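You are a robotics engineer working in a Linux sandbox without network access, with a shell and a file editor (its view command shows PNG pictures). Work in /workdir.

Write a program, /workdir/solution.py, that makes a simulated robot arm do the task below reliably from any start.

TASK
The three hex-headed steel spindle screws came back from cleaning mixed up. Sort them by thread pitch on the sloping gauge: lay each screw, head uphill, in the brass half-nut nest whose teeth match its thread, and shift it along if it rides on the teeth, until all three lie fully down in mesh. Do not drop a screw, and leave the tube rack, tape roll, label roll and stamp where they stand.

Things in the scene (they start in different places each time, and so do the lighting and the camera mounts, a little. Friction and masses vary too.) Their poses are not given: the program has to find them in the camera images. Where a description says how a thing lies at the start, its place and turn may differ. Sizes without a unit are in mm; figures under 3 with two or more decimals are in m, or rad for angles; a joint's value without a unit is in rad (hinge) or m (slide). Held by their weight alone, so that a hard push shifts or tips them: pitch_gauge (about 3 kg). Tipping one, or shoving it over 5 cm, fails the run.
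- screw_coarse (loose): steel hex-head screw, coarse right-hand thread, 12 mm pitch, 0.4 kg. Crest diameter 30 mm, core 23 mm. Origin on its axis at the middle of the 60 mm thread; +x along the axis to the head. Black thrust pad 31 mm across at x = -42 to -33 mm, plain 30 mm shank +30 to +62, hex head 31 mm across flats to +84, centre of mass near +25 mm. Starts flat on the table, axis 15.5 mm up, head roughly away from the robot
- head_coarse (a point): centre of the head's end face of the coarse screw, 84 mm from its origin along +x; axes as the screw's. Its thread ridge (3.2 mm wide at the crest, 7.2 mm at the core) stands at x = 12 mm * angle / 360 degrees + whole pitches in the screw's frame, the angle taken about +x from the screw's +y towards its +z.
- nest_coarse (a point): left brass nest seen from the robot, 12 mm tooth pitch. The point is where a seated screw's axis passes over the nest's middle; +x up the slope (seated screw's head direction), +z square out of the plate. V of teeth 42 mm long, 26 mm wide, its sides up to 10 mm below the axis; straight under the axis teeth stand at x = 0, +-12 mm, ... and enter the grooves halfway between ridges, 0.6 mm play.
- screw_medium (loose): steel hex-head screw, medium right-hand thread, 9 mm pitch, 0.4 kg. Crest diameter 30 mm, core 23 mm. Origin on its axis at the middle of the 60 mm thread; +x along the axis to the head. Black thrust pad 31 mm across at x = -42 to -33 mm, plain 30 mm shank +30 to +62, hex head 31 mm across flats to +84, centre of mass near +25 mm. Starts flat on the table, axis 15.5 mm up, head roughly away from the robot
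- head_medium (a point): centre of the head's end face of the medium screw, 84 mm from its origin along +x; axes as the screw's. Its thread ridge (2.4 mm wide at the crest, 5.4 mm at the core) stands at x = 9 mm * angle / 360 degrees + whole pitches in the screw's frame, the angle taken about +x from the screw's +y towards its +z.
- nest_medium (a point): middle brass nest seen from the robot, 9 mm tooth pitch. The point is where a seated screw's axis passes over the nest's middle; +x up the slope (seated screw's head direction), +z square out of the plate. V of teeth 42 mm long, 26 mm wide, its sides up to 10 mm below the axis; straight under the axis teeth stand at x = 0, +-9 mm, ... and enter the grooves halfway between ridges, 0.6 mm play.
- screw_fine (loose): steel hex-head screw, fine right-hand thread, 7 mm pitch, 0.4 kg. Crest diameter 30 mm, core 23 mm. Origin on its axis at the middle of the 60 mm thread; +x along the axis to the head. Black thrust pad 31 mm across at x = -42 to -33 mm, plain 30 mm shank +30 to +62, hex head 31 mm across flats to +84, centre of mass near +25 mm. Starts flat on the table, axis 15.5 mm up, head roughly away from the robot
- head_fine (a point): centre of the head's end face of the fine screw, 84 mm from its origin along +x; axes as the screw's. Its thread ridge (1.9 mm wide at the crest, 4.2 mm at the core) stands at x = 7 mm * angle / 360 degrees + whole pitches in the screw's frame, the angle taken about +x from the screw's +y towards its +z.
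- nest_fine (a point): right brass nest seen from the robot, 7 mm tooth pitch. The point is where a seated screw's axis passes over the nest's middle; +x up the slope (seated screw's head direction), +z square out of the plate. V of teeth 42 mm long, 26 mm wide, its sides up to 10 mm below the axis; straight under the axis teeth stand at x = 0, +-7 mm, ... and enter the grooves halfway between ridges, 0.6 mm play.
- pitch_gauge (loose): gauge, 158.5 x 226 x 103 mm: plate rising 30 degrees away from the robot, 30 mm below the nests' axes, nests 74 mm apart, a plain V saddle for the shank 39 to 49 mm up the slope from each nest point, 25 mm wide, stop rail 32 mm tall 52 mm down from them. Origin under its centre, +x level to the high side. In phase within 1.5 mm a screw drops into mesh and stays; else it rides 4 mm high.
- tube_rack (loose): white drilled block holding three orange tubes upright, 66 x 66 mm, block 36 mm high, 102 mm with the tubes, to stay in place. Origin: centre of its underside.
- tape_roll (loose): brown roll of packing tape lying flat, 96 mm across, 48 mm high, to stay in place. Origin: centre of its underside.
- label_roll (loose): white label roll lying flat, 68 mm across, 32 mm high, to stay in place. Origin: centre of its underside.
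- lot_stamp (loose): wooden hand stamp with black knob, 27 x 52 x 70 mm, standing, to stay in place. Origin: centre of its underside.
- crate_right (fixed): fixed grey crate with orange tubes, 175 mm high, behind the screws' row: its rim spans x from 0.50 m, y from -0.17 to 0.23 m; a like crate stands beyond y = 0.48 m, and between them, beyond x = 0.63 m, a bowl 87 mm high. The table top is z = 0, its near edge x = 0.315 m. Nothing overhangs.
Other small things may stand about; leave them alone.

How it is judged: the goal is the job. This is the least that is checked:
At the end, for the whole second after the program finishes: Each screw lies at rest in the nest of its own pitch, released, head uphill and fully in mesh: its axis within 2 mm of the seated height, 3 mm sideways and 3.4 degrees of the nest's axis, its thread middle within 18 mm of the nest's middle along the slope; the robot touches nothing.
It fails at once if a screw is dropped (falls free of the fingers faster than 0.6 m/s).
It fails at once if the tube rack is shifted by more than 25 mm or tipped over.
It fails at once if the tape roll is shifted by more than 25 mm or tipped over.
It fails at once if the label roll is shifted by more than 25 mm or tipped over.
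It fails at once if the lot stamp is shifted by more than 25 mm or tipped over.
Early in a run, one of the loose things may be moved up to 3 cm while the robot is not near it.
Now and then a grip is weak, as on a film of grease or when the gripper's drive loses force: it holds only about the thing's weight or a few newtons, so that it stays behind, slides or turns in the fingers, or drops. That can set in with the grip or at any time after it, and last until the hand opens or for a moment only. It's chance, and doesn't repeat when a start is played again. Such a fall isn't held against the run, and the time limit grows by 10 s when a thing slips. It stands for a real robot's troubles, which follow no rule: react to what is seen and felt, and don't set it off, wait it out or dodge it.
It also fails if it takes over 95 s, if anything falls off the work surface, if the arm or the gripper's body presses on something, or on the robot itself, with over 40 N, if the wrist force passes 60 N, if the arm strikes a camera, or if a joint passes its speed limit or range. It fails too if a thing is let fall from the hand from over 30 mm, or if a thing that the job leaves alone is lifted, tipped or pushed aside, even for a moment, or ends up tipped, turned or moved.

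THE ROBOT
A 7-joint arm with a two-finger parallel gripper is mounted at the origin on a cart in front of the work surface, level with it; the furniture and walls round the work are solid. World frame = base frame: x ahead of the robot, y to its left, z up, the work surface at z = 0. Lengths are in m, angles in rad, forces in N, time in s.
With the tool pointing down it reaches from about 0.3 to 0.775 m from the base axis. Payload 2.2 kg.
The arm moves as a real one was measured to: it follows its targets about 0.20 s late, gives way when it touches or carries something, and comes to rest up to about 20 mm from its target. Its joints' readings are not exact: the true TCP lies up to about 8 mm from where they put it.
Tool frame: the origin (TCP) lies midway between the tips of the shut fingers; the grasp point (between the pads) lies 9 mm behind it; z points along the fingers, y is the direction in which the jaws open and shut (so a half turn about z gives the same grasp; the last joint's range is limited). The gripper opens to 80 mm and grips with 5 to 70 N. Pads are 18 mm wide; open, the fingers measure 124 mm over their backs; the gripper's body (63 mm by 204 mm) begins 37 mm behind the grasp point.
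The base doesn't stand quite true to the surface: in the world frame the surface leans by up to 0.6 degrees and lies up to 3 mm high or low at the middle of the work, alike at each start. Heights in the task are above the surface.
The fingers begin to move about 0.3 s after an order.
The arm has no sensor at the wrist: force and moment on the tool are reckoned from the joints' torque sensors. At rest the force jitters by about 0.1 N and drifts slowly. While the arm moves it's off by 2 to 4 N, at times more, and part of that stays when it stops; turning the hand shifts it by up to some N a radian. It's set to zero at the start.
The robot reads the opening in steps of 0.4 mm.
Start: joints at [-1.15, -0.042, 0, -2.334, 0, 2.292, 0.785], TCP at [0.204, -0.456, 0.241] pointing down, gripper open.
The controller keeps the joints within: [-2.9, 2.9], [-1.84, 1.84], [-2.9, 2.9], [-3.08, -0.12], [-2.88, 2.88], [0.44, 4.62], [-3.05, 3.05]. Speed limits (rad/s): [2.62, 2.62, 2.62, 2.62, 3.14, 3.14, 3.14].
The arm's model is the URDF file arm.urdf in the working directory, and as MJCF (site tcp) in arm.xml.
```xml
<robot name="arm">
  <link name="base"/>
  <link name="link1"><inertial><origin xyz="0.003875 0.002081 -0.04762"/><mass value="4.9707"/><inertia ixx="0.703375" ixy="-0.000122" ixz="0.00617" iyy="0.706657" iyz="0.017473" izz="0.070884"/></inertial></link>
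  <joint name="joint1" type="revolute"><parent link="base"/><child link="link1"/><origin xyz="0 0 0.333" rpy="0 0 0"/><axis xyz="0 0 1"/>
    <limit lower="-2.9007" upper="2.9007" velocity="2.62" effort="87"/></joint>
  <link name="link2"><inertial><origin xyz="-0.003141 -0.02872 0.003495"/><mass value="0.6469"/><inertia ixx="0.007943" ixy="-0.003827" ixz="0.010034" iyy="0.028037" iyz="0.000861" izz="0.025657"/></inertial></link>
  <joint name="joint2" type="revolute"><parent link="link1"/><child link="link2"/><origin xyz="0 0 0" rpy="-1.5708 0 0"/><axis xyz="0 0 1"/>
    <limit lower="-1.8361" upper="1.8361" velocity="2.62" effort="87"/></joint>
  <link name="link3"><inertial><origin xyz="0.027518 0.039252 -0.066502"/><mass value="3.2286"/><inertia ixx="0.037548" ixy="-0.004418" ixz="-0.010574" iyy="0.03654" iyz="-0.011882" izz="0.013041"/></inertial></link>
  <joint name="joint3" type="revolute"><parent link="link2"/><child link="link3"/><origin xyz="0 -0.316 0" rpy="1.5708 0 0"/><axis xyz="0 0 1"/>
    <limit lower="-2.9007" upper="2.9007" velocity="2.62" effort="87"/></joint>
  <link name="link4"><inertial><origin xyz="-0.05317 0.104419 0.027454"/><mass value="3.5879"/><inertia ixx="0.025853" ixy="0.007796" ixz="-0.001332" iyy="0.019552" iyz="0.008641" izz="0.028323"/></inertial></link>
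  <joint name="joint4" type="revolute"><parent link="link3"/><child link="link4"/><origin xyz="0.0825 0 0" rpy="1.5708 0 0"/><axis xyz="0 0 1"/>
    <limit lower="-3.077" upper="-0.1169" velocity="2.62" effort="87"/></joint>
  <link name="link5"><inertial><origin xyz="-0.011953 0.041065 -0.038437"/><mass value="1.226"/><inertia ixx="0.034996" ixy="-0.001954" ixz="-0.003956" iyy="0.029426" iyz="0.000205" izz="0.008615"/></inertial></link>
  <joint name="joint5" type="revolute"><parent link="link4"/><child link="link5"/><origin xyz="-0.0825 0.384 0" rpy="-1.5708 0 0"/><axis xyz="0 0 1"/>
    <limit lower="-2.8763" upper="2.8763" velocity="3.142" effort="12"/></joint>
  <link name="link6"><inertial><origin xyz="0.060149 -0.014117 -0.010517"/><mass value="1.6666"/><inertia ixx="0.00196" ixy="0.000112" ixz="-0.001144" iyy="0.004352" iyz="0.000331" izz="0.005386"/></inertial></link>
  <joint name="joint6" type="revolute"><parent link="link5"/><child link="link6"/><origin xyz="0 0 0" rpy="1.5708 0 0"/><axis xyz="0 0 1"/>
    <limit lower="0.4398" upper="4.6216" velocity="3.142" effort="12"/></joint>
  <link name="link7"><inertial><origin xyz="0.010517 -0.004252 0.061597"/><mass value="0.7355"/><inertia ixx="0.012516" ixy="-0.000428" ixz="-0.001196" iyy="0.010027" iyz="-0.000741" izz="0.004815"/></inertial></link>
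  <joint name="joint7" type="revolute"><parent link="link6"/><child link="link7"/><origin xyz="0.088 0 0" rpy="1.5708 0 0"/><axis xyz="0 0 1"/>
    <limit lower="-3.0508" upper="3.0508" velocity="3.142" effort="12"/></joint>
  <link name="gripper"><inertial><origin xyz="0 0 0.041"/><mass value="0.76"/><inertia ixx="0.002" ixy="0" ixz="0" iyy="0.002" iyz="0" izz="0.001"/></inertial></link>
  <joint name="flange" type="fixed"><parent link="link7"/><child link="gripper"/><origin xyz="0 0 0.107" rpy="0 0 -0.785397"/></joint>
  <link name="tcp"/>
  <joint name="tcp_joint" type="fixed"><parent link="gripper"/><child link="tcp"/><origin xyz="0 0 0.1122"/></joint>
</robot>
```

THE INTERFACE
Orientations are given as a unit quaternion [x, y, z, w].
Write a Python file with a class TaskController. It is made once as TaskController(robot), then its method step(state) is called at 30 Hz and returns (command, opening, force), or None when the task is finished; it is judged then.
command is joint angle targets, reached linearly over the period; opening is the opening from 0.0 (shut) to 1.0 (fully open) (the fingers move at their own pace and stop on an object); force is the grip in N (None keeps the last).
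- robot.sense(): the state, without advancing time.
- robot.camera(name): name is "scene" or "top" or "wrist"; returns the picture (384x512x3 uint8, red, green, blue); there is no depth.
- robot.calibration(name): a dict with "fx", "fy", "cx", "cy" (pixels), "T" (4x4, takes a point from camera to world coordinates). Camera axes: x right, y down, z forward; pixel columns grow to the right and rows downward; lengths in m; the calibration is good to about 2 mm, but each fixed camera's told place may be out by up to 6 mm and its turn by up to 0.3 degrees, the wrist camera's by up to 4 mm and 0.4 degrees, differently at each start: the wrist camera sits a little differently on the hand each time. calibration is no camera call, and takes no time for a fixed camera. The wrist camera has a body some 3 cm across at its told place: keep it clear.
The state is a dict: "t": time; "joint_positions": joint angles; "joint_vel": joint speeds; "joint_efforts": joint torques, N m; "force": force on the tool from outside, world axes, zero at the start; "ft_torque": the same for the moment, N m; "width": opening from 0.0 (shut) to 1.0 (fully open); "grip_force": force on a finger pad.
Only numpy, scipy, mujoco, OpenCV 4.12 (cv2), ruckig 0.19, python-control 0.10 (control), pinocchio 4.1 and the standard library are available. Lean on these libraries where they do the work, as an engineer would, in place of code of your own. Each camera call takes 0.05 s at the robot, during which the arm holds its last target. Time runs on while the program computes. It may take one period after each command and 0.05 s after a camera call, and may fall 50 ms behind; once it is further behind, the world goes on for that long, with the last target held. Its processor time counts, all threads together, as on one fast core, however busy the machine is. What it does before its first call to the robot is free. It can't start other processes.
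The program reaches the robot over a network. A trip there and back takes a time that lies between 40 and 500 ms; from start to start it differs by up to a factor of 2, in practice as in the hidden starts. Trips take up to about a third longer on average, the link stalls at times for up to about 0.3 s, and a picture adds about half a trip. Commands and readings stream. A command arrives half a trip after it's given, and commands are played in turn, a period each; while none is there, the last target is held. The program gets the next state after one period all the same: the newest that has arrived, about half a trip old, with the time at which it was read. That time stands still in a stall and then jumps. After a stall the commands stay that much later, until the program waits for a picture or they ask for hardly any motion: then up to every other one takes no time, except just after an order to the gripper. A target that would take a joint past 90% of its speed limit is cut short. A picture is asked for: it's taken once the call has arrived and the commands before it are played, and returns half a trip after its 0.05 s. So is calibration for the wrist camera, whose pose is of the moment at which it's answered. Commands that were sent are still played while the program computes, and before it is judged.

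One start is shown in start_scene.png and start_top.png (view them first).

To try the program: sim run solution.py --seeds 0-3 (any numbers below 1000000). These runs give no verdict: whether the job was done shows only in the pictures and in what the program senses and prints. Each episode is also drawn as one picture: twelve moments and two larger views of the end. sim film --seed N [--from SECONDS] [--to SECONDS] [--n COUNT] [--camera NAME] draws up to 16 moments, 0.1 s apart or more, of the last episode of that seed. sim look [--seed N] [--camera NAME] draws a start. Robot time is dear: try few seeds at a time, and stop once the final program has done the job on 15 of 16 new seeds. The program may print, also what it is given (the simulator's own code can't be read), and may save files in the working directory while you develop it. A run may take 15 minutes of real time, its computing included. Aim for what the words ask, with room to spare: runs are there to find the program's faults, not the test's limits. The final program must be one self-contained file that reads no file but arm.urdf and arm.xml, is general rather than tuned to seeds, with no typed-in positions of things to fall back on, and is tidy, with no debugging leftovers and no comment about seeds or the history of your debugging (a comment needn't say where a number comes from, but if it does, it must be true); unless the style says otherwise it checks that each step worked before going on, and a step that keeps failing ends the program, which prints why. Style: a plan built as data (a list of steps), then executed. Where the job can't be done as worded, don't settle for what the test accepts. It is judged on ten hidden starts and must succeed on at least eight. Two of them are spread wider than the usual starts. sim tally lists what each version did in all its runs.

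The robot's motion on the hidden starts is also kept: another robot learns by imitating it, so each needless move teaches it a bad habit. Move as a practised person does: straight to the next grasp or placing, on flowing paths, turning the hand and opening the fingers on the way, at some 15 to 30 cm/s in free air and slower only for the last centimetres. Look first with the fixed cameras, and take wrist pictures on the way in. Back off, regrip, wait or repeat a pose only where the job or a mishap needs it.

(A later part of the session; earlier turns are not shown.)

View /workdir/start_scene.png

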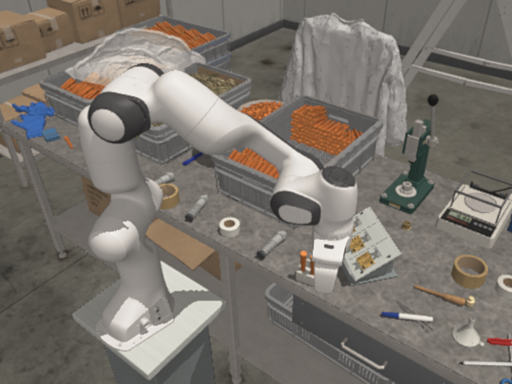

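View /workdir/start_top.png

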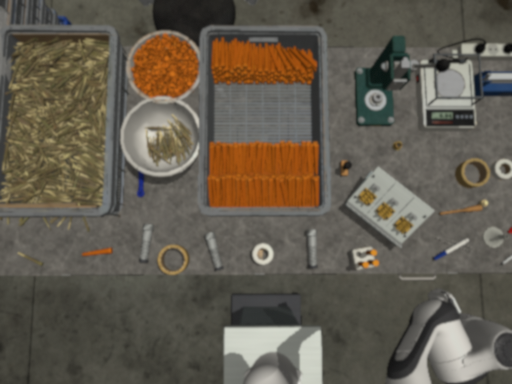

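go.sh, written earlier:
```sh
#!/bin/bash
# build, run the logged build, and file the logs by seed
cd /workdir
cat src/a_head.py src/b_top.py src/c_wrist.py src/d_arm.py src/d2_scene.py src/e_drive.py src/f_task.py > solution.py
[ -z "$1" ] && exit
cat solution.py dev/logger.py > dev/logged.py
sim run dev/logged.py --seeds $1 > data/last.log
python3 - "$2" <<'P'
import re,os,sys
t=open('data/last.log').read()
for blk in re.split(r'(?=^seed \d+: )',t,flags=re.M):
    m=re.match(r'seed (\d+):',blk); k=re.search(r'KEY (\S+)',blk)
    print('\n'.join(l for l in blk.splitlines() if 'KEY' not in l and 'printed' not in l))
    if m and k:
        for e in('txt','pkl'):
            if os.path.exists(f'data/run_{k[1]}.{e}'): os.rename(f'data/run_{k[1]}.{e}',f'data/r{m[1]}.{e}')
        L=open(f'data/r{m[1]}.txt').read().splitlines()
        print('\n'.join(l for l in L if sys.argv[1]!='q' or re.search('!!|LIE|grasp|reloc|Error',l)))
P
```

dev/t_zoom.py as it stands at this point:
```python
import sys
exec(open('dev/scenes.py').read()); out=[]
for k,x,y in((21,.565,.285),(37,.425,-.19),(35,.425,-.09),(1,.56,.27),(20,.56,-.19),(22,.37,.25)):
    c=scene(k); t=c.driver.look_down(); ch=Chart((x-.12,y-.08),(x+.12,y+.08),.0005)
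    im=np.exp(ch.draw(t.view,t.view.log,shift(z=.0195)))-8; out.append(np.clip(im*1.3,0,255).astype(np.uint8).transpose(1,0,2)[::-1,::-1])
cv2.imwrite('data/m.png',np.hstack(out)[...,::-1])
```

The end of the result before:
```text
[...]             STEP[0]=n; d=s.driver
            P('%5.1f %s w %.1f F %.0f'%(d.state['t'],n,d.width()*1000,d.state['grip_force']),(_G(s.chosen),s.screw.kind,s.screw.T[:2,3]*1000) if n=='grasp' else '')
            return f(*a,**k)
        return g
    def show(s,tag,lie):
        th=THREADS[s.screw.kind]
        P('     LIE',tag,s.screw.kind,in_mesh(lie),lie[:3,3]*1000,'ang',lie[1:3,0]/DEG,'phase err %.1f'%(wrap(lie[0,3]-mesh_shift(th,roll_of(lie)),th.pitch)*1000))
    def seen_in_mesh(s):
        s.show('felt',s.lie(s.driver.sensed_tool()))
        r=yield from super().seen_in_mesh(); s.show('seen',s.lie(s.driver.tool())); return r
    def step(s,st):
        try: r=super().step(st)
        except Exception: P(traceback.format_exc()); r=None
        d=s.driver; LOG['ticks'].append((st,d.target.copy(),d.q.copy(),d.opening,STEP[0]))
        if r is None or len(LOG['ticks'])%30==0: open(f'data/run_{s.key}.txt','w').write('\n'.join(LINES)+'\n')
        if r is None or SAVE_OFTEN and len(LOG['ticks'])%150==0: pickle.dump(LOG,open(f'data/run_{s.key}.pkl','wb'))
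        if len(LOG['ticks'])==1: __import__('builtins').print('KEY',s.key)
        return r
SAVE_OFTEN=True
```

```bash
cd /workdir && cat > dev/inject2.py <<'EOF'

_Logged=TaskController
class TaskController(_Logged):
    last=None; t0=0; fired=set(); off=0; rode=False
    def __init__(s,robot):
        super().__init__(robot); real=s.driver.bumped
        def bumped():
            key=(len(s.scene.seats()) if s.scene else 0,STEP[0])
            if key in BUMP and key not in s.fired and s.driver.state['t']-s.t0>BUMP[key]:
                s.fired.add(key); P('   INJECT bump',key); return True
            return real()
        s.driver.bumped=bumped
    def meshing_pose(s):
        return shift(*s.off*THREADS[s.screw.kind].pitch*s.scene.gauge[:3,0])@super().meshing_pose()
    def lower(s,nudge):
        if len(s.scene.seats())==RIDE and not s.rode:
            s.rode=True; s.off=.5; P('   INJECT ride'); yield from super().lower(nudge); s.off=0; return True
        return (yield from super().lower(nudge))
    def step(s,st):
        r=super().step(st)
        if STEP[0]!=s.last: s.last=STEP[0]; s.t0=st['t']
        return r
EOF
cp dev/logger.py /tmp/logger.bak; (echo "BUMP={(0,'approach'):2.5,(0,'carry'):1.6,(2,'grasp'):.6}; RIDE=1"; cat dev/inject2.py) >> dev/logger.py; dev/go.sh 30; cp /tmp/logger.bak dev/logger.py
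```

```text

seed 30: ran (41.98 s, 1.7 s of it while the program computed)
  peaks (forces smoothed over 0.04 s; joint_speed as a share of its limit): {'wrist_N': 6.15, 'joint_speed': 0.56}
seed 30 drawn, picture: /workdir/pics/film_82_30.png
1 run
  0.0 survey w 79.8 F 0 
  0.2 approach w 79.8 F 0 
   INJECT bump (0, 'approach')
!! 3.0 s, step approach: hand blocked
  3.0 back_off w 50.1 F 0 
  4.8 approach w 50.1 F 0 
  7.2 identify w 50.1 F 0 
     find d [11.8  6.6 -0.   0.   0.1 -0.6] cpu 0.01
     fit_thread 12 sup 0.80 thr 0.40 roll 122 cpu 0.01
     fit_thread 9 sup 0.91 thr 0.75 roll -29 cpu 0.01
     fit_thread 7 sup 0.75 thr 0.39 roll -104 cpu 0.00
  7.3 make_room w 50.1 F 0 
  7.3 grasp w 50.1 F 0 ((27, 0, 0, 0), 'medium', array([408. ,  97.8]))
  8.7 check_grip w 28.5 F 68 
     fit_thread 9 sup 0.82 thr 0.65 roll -30 cpu 0.01
     fit_held 9 sup 0.84 thr 0.65 d [-0.4  0.5 -0.2 -0.4 -0.1  0.2] cpu 0.14
  8.9 carry w 28.5 F 68 
   INJECT bump (0, 'carry')
!! 10.8 s, step carry: load blocked
 10.8 back_off w 28.5 F 68 
 12.2 check_hold w 28.5 F 68 
     fit_held 9 sup 0.89 thr 0.74 d [-0.1  0.1  0.2 -1.4 -0.2 -0. ] cpu 0.02
 12.3 carry w 28.5 F 68 
 15.3 seat w 28.5 F 68 
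     fit_held 9 sup 0.89 thr 0.83 d [ 0.2 -0.  -0.7 -4.6 -0.2 -0.2] cpu 0.02
     gauge [ 5.   2.9 -2.9 -0.1  0.  -0.2] cpu 0.02
 16.4 release w 28.5 F 68 
     LIE felt medium True [-2.6  0.2 -1.3] ang [-0.1  0.1] phase err 0.2
     fit_held 9 sup 0.95 thr 0.84 d [ 0.2  0.3  0.1 -2.  -0.2  0.2] cpu 0.02
     gauge [-0.1  0.2 -0.2 -0.2  0.  -0. ] cpu 0.01
     LIE seen medium True [-2.9  0.2 -1.3] ang [-0.3  0.3] phase err -0.1
 17.1 approach w 49.7 F 0 
 20.7 identify w 50.1 F 0 
     find d [ 9.8 10.  -0.  -0.  -0.1 -1. ] cpu 0.02
     fit_thread 12 sup 0.84 thr 0.76 roll -10 cpu 0.01
     fit_thread 7 sup 0.63 thr 0.28 roll 51 cpu 0.00
 21.0 make_room w 50.1 F 0 
 21.0 grasp w 50.1 F 0 ((27, 0, 0, 0), 'coarse', array([484.4, 362.2]))
 22.4 check_grip w 28.5 F 68 
     fit_held 12 sup 0.92 thr 0.82 d [-0.2  0.3 -0.6  0.  -0.1 -0. ] cpu 0.03
 22.6 carry w 28.5 F 68 
 26.8 seat w 28.5 F 68 
     fit_held 12 sup 0.94 thr 0.81 d [ 0.2  0.  -0.4 -0.3 -0.3 -0.2] cpu 0.03
     gauge [0.1 0.1 0.3 0.3 0.  0.1] cpu 0.02
   INJECT ride
 28.1 release w 28.5 F 68 
     LIE felt coarse True [2.5 0.1 0.3] ang [ 0. -0.] phase err 5.5
     fit_held 12 sup 0.91 thr 0.71 d [ 6.3  0.1  0.3 -2.9 -0.3  0.2] cpu 0.03
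     gauge [-0.2  0.1 -0.  -0.1 -0.  -0.1] cpu 0.01
     LIE seen coarse True [-3.7  0.1 -0.9] ang [-0.3  0.2] phase err -0.8
 28.8 approach w 49.7 F 0 
 31.1 identify w 50.1 F 0 
     find d [ 8.6  4.  -0.   0.   0.1 -0.2] cpu 0.02
     fit_thread 7 sup 0.88 thr 0.60 roll 1 cpu 0.01
     find d [ 8.6  4.  -0.   0.   0.1 -0.2] cpu 0.02
     fit_thread 7 sup 0.88 thr 0.60 roll 1 cpu 0.01
     find d [-12.   -3.5   0.   -0.   -0.  -10.7] cpu 0.01
     fit_thread 7 sup 0.12 thr 0.04 roll 121 cpu 0.01
     find d [ 3.2  7.8  0.   0.   0.  -0.3] cpu 0.01
     fit_thread 7 sup 0.26 thr 0.05 roll 7 cpu 0.01
 31.3 make_room w 50.1 F 0 
 31.3 grasp w 50.1 F 0 ((27, 0, 0, 0), 'fine', array([ 378. , -121.3]))
   INJECT bump (2, 'grasp')
!! 32.1 s, step grasp: hand blocked
 32.1 back_off w 50.1 F 0 
 32.8 approach w 50.1 F 0 
 33.5 identify w 50.1 F 0 
     find d [ 0.4  0.5 -0.1  0.   0.1 -0.1] cpu 0.01
     fit_thread 7 sup 0.94 thr 0.64 roll -1 cpu 0.01
 33.7 make_room w 50.1 F 0 
 33.7 grasp w 50.1 F 0 ((27, 10, 0, 0), 'fine', array([ 378.2, -120.8]))
 35.2 check_grip w 28.5 F 68 
     fit_thread 7 sup 0.83 thr 0.74 roll -4 cpu 0.01
     fit_held 7 sup 0.83 thr 0.74 d [-0.7  0.3 -1.1  1.6 -0.8  0.1] cpu 0.17
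 35.4 carry w 28.5 F 68 
 38.1 seat w 28.5 F 68 
     fit_held 7 sup 0.88 thr 0.88 d [ 0.1 -0.1 -0.3  0.6 -0.3 -0.1] cpu 0.04
     gauge [ 0.1 -0.6 -0.1 -0.   0.   0.1] cpu 0.02
 39.2 release w 28.5 F 68 
     LIE felt fine True [-1.9  0.  -0.4] ang [-0.  0.] phase err -0.1
     fit_held 7 sup 0.82 thr 0.87 d [ 0.4 -0.4 -1.2  3.  -1.   0.3] cpu 0.03
     gauge [-0.1  0.2 -0.2  0.  -0.   0. ] cpu 0.00
     LIE seen fine True [-2.5  0.2  0.2] ang [-0.8  1.1] phase err -0.7
 39.9 withdraw w 49.7 F 0 
!! All three screws lie in mesh.
```

```bash
cd /workdir && dev/go.sh && cat > /tmp/w.py <<'EOF'
exec(open('dev/scenes.py').read())
c=scene(3); q=c.driver.q.copy(); n=sum(1 for _ in c.withdraw()); print(n,np.abs(c.driver.q-q).max())
EOF
python3 /tmp/w.py; md5sum solution.py; sim run solution.py --seeds 100-103
```

```text
12 9.337641770912342e-12
77e32c60b68c7a9147dfb5c407480b76  solution.py
seed 100: ran (35.96 s, 2.16 s of it while the program computed)
  peaks (forces smoothed over 0.04 s; joint_speed as a share of its limit): {'wrist_N': 6.83, 'joint_speed': 0.45}
  printed:
    All three screws lie in mesh.
seed 101: ran (35.51 s, 1.45 s of it while the program computed)
  peaks (forces smoothed over 0.04 s; joint_speed as a share of its limit): {'wrist_N': 6.69, 'joint_speed': 0.45}
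  printed:
    All three screws lie in mesh.
seed 102: ran (33.61 s, 1.26 s of it while the program computed)
  peaks (forces smoothed over 0.04 s; joint_speed as a share of its limit): {'wrist_N': 6.78, 'joint_speed': 0.38}
  printed:
    18.6 s, step carry: screw slipped
    All three screws lie in mesh.
seed 103: ran (36.2 s, 1.97 s of it while the program computed)
  peaks (forces smoothed over 0.04 s; joint_speed as a share of its limit): {'wrist_N': 6.4, 'joint_speed': 0.53}
  printed:
    9.8 s, step carry: screw slipped
    All three screws lie in mesh.
seed 100 drawn, picture: /workdir/pics/film_86_100.png
seed 101 drawn, picture: /workdir/pics/film_86_101.png
seed 102 drawn, picture: /workdir/pics/film_86_102.png
seed 103 drawn, picture: /workdir/pics/film_86_103.png
4 run
```

View /workdir/pics/film_86_102.png

View /workdir/pics/film_86_103.png

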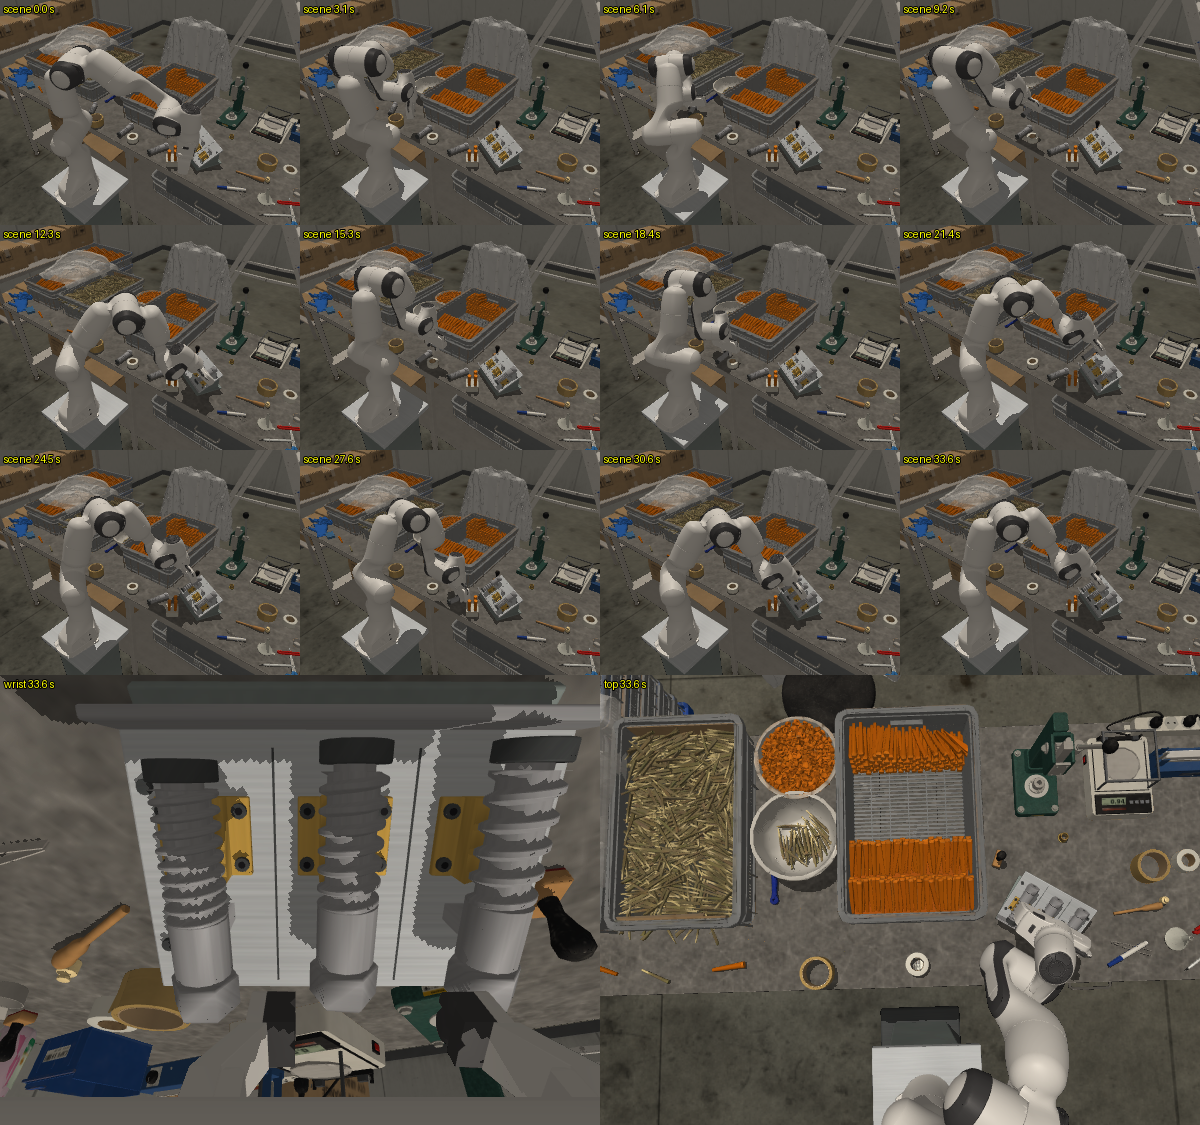

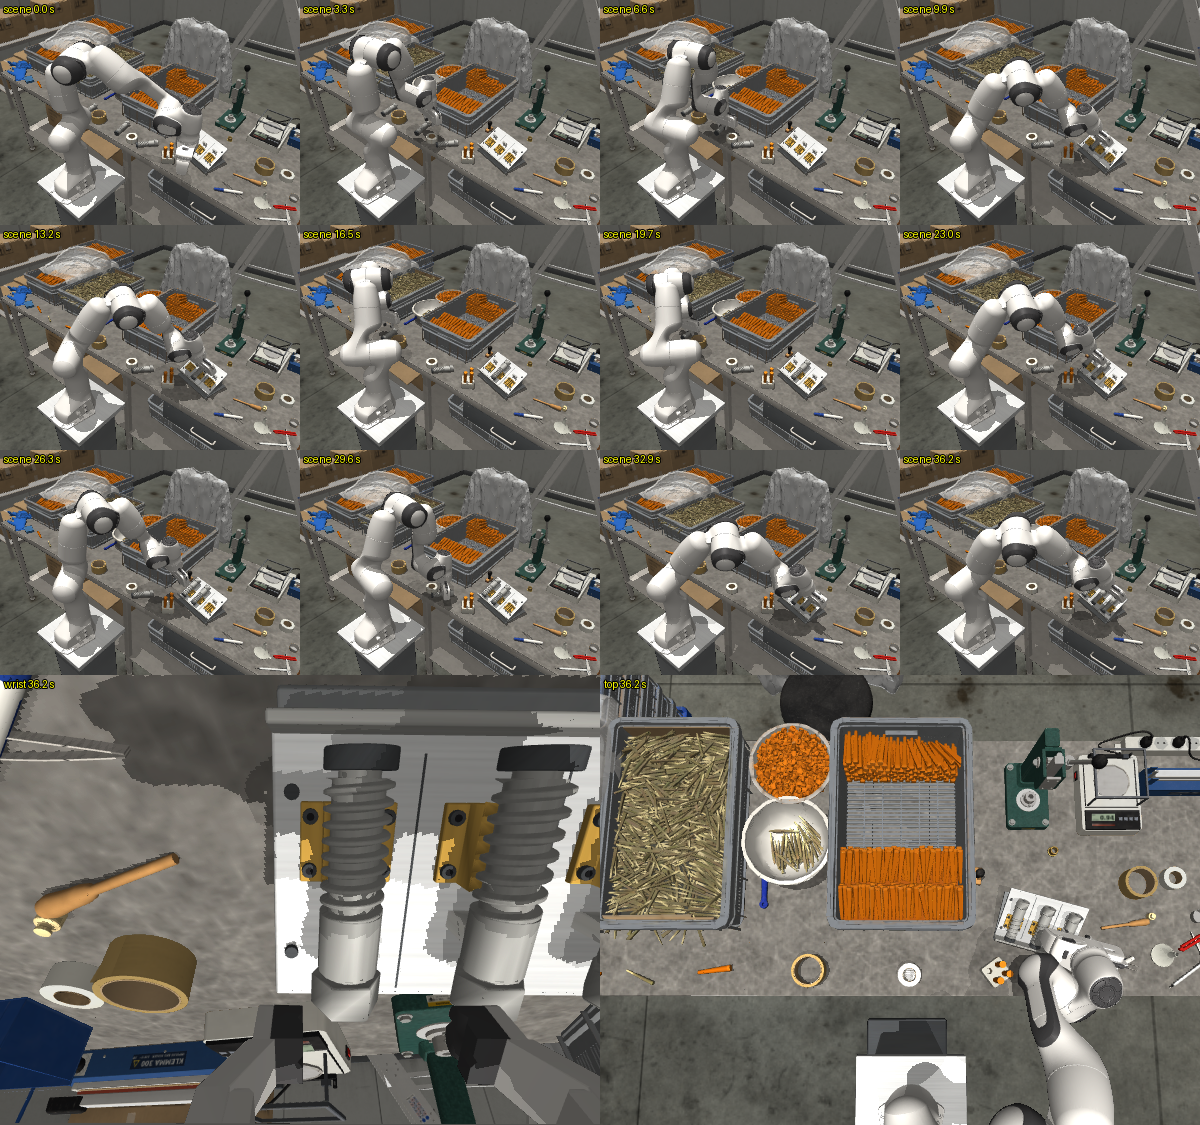

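```bash
cd /workdir && dev/go.sh 102,103 | grep -v "find d\|fit_thread\|gauge \["; cat dev/plot.py
```

```text

seed 102: ran (35.59 s, 1.24 s of it while the program computed)
  peaks (forces smoothed over 0.04 s; joint_speed as a share of its limit): {'wrist_N': 6.77, 'joint_speed': 0.38}
  0.0 survey w 79.8 F 0 
  0.2 approach w 79.8 F 0 
  4.6 identify w 50.1 F 0 
  4.8 make_room w 50.1 F 0 
  4.8 grasp w 50.1 F 0 ((27, 10, 0, 0), 'fine', array([439.5, 430.2]))
  6.3 check_grip w 28.5 F 68 
!! 6.5 s, step check_grip: weak grip
  6.5 let_go w 28.9 F 29 
  7.7 check_grip w 28.5 F 68 
!! 7.8 s, step check_grip: weak grip
  7.8 let_go w 28.9 F 34 
  9.0 check_grip w 28.5 F 68 
     fit_held 7 sup 0.90 thr 0.85 d [-0.4  0.  -1.1 -2.5 -0.5  0.9] cpu 0.03
  9.2 carry w 28.5 F 68 
 13.9 seat w 28.5 F 68 
     fit_held 7 sup 0.85 thr 0.74 d [-0.   0.1  0.2 -1.2 -0.2  0.2] cpu 0.03
 15.0 release w 28.5 F 68 
     LIE felt fine True [ 5.9 -0.1 -0.7] ang [-0.   0.3] phase err 1.5
     fit_held 7 sup 0.88 thr 0.87 d [ 1.8  0.   0.5 -0.5 -0.5  0.5] cpu 0.03
     LIE seen fine True [ 4.9  0.3 -1.5] ang [-0.5  0.8] phase err 0.5
 15.7 approach w 49.7 F 0 
 18.6 identify w 50.1 F 0 
 18.8 make_room w 50.1 F 0 
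 18.8 grasp w 50.1 F 0 ((51, 0, 0, -6), 'coarse', array([382.3, 102.2]))
 20.4 check_grip w 28.9 F 68 
     fit_held 12 sup 0.87 thr 0.88 d [-0.4  0.4 -0.2 -4.  -0.  -0.2] cpu 0.02
 20.6 carry w 28.9 F 68 
 23.6 seat w 28.9 F 68 
     fit_held 12 sup 0.87 thr 0.81 d [ 0.   0.   0.  -3.9 -0.4  0. ] cpu 0.02
 24.8 release w 28.9 F 68 
     LIE felt coarse True [-2.5  0.  -1.6] ang [ 0. -0.] phase err -0.3
     fit_held 12 sup 0.89 thr 0.90 d [ 0.3  0.1  0.1 -1.7 -0.   0.2] cpu 0.02
     LIE seen coarse True [-2.7  0.3 -1.5] ang [-0.2  0.1] phase err -0.6
 25.5 approach w 49.7 F 0 
 27.5 identify w 50.1 F 0 
 27.7 make_room w 50.1 F 0 
 27.7 grasp w 50.1 F 0 ((27, 0, 0, -6), 'medium', array([ 388.7, -146.9]))
 29.2 check_grip w 28.5 F 68 
     fit_held 9 sup 0.94 thr 0.90 d [-0.   0.2 -0.6  0.5 -0.2 -0. ] cpu 0.03
 29.4 carry w 28.5 F 68 
 31.7 seat w 28.5 F 68 
     fit_held 9 sup 0.96 thr 0.84 d [ 0.1 -0.1  0.1 -0.5 -0.2  0.1] cpu 0.04
 32.8 release w 28.5 F 68 
     LIE felt medium True [-2.5 -0.2 -1.3] ang [-0. -0.] phase err -0.2
     fit_held 9 sup 0.95 thr 0.89 d [ 0.8 -0.   0.3 -0.6 -0.3  0.1] cpu 0.03
     LIE seen medium True [-2.8  0.2 -1.3] ang [-0.2  0.4] phase err -0.5
 33.5 withdraw w 49.7 F 0 
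!! All three screws lie in mesh.
seed 103: ran (37.4 s, 2.27 s of it while the program computed)
  peaks (forces smoothed over 0.04 s; joint_speed as a share of its limit): {'wrist_N': 6.41, 'joint_speed': 0.53}
seed 102 drawn, picture: /workdir/pics/film_88_102.png
seed 103 drawn, picture: /workdir/pics/film_88_103.png
2 run
  0.0 survey w 79.8 F 0 
  0.3 approach w 79.8 F 0 
  4.0 identify w 50.1 F 0 
  4.2 make_room w 50.1 F 0 
  4.2 grasp w 50.1 F 0 ((27, 0, 0, 0), 'medium', array([397.4, 113.7]))
  5.7 check_grip w 28.5 F 68 
     fit_held 9 sup 0.87 thr 0.61 d [ 0.   0.3 -0.5 -0.9 -0.3  0.3] cpu 0.17
  6.0 carry w 28.5 F 68 
!! 9.8 s, step carry: screw slipped
  9.8 check_hold w 28.5 F 68 
     fit_held 9 sup 0.95 thr 0.86 d [ 3.   0.2  3.8 -0.2 -3.9 -0.1] cpu 0.04
 10.1 carry w 28.5 F 68 
 10.9 seat w 28.5 F 68 
     fit_held 9 sup 0.98 thr 0.85 d [-0.  -0.  -0.1 -0.  -0.1  0. ] cpu 0.02
 12.0 release w 28.5 F 68 
     LIE felt medium True [-2.  -0.2 -0.7] ang [-0.   0.1] phase err 0.6
     fit_held 9 sup 0.96 thr 0.86 d [ 0.6  0.  -0.8  0.1 -0.1 -0. ] cpu 0.04
     LIE seen medium True [-3.2  0.1 -2.3] ang [-0.   0.1] phase err -0.6
 12.8 approach w 49.7 F 0 
 16.8 identify w 50.1 F 0 
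 17.0 make_room w 50.1 F 0 
 17.0 grasp w 50.1 F 0 ((27, 0, 0, -6), 'coarse', array([397.7, 414.8]))
 18.6 check_grip w 28.5 F 68 
     fit_held 12 sup 0.85 thr 0.66 d [ 0.1  0.2 -0.7  1.8 -0.4  0.1] cpu 0.19
 18.9 carry w 28.5 F 68 
 23.2 seat w 28.5 F 68 
     fit_held 12 sup 0.94 thr 0.85 d [ 0.1 -0.2 -0.1  1.2 -0.1  0.1] cpu 0.03
 24.3 release w 28.5 F 68 
     LIE felt coarse True [-1.7 -0.8 -0.3] ang [0.  0.1] phase err 1.1
     fit_held 12 sup 0.95 thr 0.91 d [ 3.4  0.3  0.9  2.9 -0.2 -0.1] cpu 0.03
     LIE seen coarse True [-3.4  0.2 -2.5] ang [0.1 0.3] phase err -0.5
 25.1 approach w 49.7 F 0 
 27.4 identify w 50.1 F 0 
 27.7 make_room w 50.1 F 0 
 27.7 grasp w 50.1 F 0 ((27, 0, 0, 0), 'fine', array([370.2, -61.7]))
 29.1 check_grip w 28.9 F 45 
     fit_held 7 sup 0.86 thr 0.57 d [ 0.1  0.2 -0.4  8.2 -0.4 -0. ] cpu 0.17
 29.4 carry w 28.5 F 68 
!! 30.4 s, step carry: screw slipped
 30.4 check_hold w 28.5 F 68 
     fit_held 7 sup 0.87 thr 0.52 d [0.3 0.1 4.8 3.3 0.5 0.1] cpu 0.19
 30.6 carry w 28.5 F 68 
 33.3 seat w 28.5 F 68 
     fit_held 7 sup 0.93 thr 0.90 d [ 0.2 -0.1 -0.4 -0.2 -0.  -0. ] cpu 0.04
 34.5 release w 28.5 F 68 
     LIE felt fine True [-2.9 -0.5 -1.3] ang [-0.1 -0. ] phase err -1.0
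     fit_held 7 sup 0.94 thr 0.90 d [ 0.8 -0.7 -0.4  0.3 -0.5  0.8] cpu 0.02
     LIE seen fine True [-3.2 -0.3 -0.7] ang [-0.8  0.5] phase err -1.3
 35.3 withdraw w 49.7 F 0 
!! All three screws lie in mesh.
import sys,pickle; sys.path.insert(0,'dev')
from kin import *
import matplotlib; matplotlib.use('Agg'); import matplotlib.pyplot as plt
L=pickle.load(open(f'data/r{sys.argv[1]}.pkl','rb'))['ticks']
t=np.array([l[0]['t'] for l in L]); q=np.array([l[0]['joint_positions'] for l in L]); ref=np.array([l[2] for l in L]); c=np.array([l[1] for l in L])
P=np.array([fk(x)[:3,3] for x in q]); R=np.array([fk(x)[:3,3] for x in ref])
f,a=plt.subplots(7,1,figsize=(20,17),sharex=True)
a[0].plot(t,P); a[0].plot(t,R,':'); _,u=np.unique(t,return_index=True); a[1].plot(t[u],np.linalg.norm(np.gradient(P[u],t[u],axis=0),axis=1))
a[2].plot(t,q); a[2].plot(t,c,':'); a[3].plot(t,[l[0]['force'] for l in L]); a[4].plot(t,[l[0]['ft_torque'] for l in L]); a[5].plot(t,[l[0]['width']*80 for l in L]); a[5].set_ylim(20,40); a[6].plot(t,[l[0]['grip_force'] for l in L])
for i in range(1,len(L)):
    if L[i][4]!=L[i-1][4]: a[1].text(t[i],.3,L[i][4],rotation=90)
for x in a: x.grid()
if len(sys.argv)>2: a[0].set_xlim(*map(float,sys.argv[2:4]))
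plt.tight_layout(); plt.savefig('data/m.png',dpi=90)
```

```bash
cd /workdir && cat > /tmp/g.py <<'EOF'
import pickle,sys
for a in sys.argv[1:]:
    s,t0,t1=a.split(':'); L=pickle.load(open(f'data/r{s}.pkl','rb'))['ticks']
    print(a); print(' '.join('%.2f:%.1f/%.0f%s'%(l[0]['t'],l[0]['width']*80,l[0]['grip_force'],'o' if l[3]>0 else '') for l in L if float(t0)<l[0]['t']<float(t1)))
EOF
python3 /tmp/g.py 102:5.9:9.4 102:20.0:21.8 103:8.8:10.2 103:28.8:30.7
```

```text
102:5.9:9.4
5.93:50.1/0 5.97:50.1/0 6.00:50.1/0 6.16:40.1/0 6.19:36.6/0 6.22:33.5/0 6.26:30.5/1 6.29:28.5/68 6.33:28.1/68 6.36:28.1/68o 6.52:29.3/15o 6.55:29.3/13o 6.58:29.3/13o 6.62:29.3/13o 6.65:29.3/12o 6.68:29.3/12o 6.72:29.3/12o 6.75:29.3/12o 6.78:29.3/12o 6.82:29.3/12o 6.85:29.7/2o 6.88:31.2/0o 6.92:33.9/0o 6.95:37.0/0o 6.98:40.1/0o 7.02:43.2/0 7.05:46.3/0 7.08:48.2/0 7.12:49.0/0 7.15:49.7/0 7.18:49.7/0 7.22:49.7/0 7.25:50.1/0 7.28:50.1/0 7.32:50.1/0 7.35:50.1/0 7.38:49.7/0 7.42:47.8/0 7.45:45.1/0 7.48:42.4/0 7.52:39.3/0 7.55:35.9/0 7.58:32.8/0 7.62:29.3/4 7.65:28.5/68 7.68:28.5/68 7.72:28.5/68o 7.88:28.9/28o 7.91:28.9/27o 7.94:28.9/27o 7.97:28.9/27o 8.01:28.9/27o 8.04:28.9/27o 8.07:28.9/27o 8.11:28.9/27o 8.14:28.9/27o 8.18:28.9/27o 8.21:29.3/7o 8.24:31.2/0o 8.28:33.5/0o 8.31:36.6/0o 8.34:39.7/0o 8.38:42.8/0 8.41:46.3/0 8.44:48.2/0 8.47:49.0/0 8.51:49.4/0 8.54:49.7/0 8.57:49.7/0 8.61:50.1/0 8.64:50.1/0 8.68:50.1/0 8.71:50.1/0 8.74:49.7/0 8.78:47.8/0 8.81:45.1/0 8.84:42.4/0 8.88:39.3/0 8.91:35.9/0 8.94:32.8/0 8.97:29.3/4 9.01:28.5/68 9.04:28.5/68 9.07:28.5/68 9.33:28.5/68 9.37:28.5/68
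102:20.0:21.8
20.03:50.1/0 20.07:50.1/0 20.23:40.1/0 20.26:36.6/0 20.29:33.5/0 20.32:30.5/1 20.36:28.9/68 20.39:28.9/68 20.43:28.9/68 20.68:28.9/68 20.72:28.9/68 20.75:28.9/68 20.78:28.9/68 20.82:28.9/68 20.85:28.9/68 20.88:28.9/68 20.92:28.9/68 20.95:28.9/68 20.98:28.9/68 21.02:28.9/68 21.05:28.9/68 21.08:28.9/68 21.12:28.9/68 21.15:28.9/68 21.18:28.9/68 21.22:28.9/68 21.25:28.9/68 21.28:28.9/68 21.32:28.9/68 21.35:28.9/68 21.38:28.9/68 21.42:28.9/68 21.45:28.9/68 21.48:28.9/68 21.52:28.9/68 21.55:28.9/68 21.58:28.9/68 21.62:28.9/68 21.65:28.9/68 21.68:28.9/68 21.72:28.9/68 21.75:28.9/68 21.78:28.9/68
103:8.8:10.2
8.81:28.5/68 8.84:28.5/68 8.88:28.5/68 8.90:28.5/68 8.94:28.5/68 8.97:28.5/68 9.00:28.5/68 9.04:28.5/68 9.07:28.5/68 9.10:28.5/68 9.13:28.5/68 9.18:28.5/68 9.21:28.5/68 9.23:28.5/68 9.28:28.5/68 9.30:28.5/68 9.34:28.5/68 9.37:28.5/68 9.41:28.5/68 9.44:28.5/51 9.47:28.9/31 9.51:28.5/68 9.54:28.5/68 9.57:28.5/68 9.61:28.5/68 9.63:28.5/68 9.68:28.5/68 9.70:28.5/68 9.74:28.5/68 9.78:28.5/68 9.81:28.5/68 9.83:28.5/68 9.88:28.5/68 9.90:28.5/68 10.18:28.5/68
103:28.8:30.7
28.82:50.1/0 28.85:50.1/0 28.88:49.7/0 28.92:47.8/0 28.96:44.7/0 28.99:41.6/0 29.02:38.6/0 29.06:35.1/0 29.09:32.0/0 29.12:28.9/45 29.16:28.5/68 29.19:28.5/68 29.66:28.5/68 29.69:28.5/68 29.73:28.5/68 29.76:28.5/68 29.79:28.5/68 29.82:28.5/68 29.85:28.5/68 29.89:28.5/68 29.93:28.5/68 29.95:28.5/68 29.99:28.9/30 30.02:28.9/24 30.06:28.9/23 30.09:28.9/23 30.12:28.9/23 30.15:28.9/23 30.18:28.5/68 30.23:28.5/68 30.25:28.5/68 30.28:28.5/68 30.32:28.5/68 30.36:28.5/68 30.38:28.5/68 30.43:28.5/68
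```

```bash
cd /workdir && cat > /tmp/g2.py <<'EOF'
import pickle,glob,numpy as np
for f in sorted(glob.glob('data/v[5-7]_*.pkl')+glob.glob('data/r[0-9]*.pkl')):
    try: L=pickle.load(open(f,'rb'))['ticks']
    except Exception as e: continue
    firm=False; ev=[]; out=[]; n=0; last_open=0
    for l in L:
        s=l[0]
        if l[3]>0:
            firm=False
            if ev: out.append(ev); ev=[]
            continue
        if s['grip_force']>66:
            n+=not firm; firm=True
            if ev: out.append(ev); ev=[]
        elif firm: ev.append((s['t'],s['width']*80,s['grip_force'],l[4]))
    print(f,n,'; '.join('%s %.1f n%d min %.0f w%.1f'%(e[0][3],e[0][0],len(e),min(x[2] for x in e),e[len(e)//2][1]) for e in out))
EOF
python3 /tmp/g2.py; python3 dev/plot.py 103 8 11
```

View /workdir/data/m.png

```text
data/r0.pkl 5 carry 6.0 n34 min 0 w28.9
data/r1.pkl 5 
data/r102.pkl 5 
data/r103.pkl 3 carry 9.4 n2 min 31 w28.9; carry 30.0 n6 min 23 w28.9
data/r12.pkl 5 seat 43.5 n20 min 5 w29.7; carry 53.2 n13 min 0 w42.8
data/r13.pkl 2 seat 11.8 n25 min 0 w44.0; carry 21.8 n13 min 0 w44.0
data/r16.pkl 3 carry 16.2 n1 min 40 w28.9
data/r17.pkl 3 
data/r18.pkl 3 
data/r19.pkl 2 
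data/r2.pkl 3 carry 27.1 n76 min 66 w28.9
data/r20.pkl 4 
data/r21.pkl 5 seat 9.1 n30 min 0 w6.2; carry 17.5 n13 min 0 w43.2; carry 33.3 n2 min 33 w28.9
data/r22.pkl 3 
data/r23.pkl 3 
data/r25.pkl 3 
data/r3.pkl 4 carry 6.7 n55 min 0 w28.9; carry 29.2 n2 min 31 w28.9
data/r30.pkl 3 
data/r34.pkl 4 
data/r4.pkl 3 seat 31.6 n15 min 66 w29.7
data/r5.pkl 3 
data/r7.pkl 2 
data/r8.pkl 3 seat 33.8 n3 min 32 w28.9
data/v5_12.pkl 5 seat 43.5 n20 min 5 w29.7; carry 53.2 n13 min 0 w42.8
data/v5_2.pkl 3 carry 27.1 n76 min 66 w28.9
data/v5_5.pkl 3 
data/v5_7.pkl 2 
data/v5_8.pkl 1 
data/v6_13.pkl 2 seat 11.8 n25 min 0 w44.0; carry 21.8 n13 min 0 w44.0
data/v6_8.pkl 3 seat 33.8 n3 min 32 w28.9
data/v7_16.pkl 3 carry 16.2 n1 min 40 w28.9
data/v7_17.pkl 3 
data/v7_18.pkl 3 
data/v7_19.pkl 2 
data/v7_20.pkl 4 
data/v7_21.pkl 2 
data/v7_22.pkl 3 
data/v7_23.pkl 3 
/workdir/dev/plot.py:14: UserWarning: Tight layout not applied. The left and right margins cannot be made large enough to accommodate all Axes decorations.
  plt.tight_layout(); plt.savefig('data/m.png',dpi=90)
```

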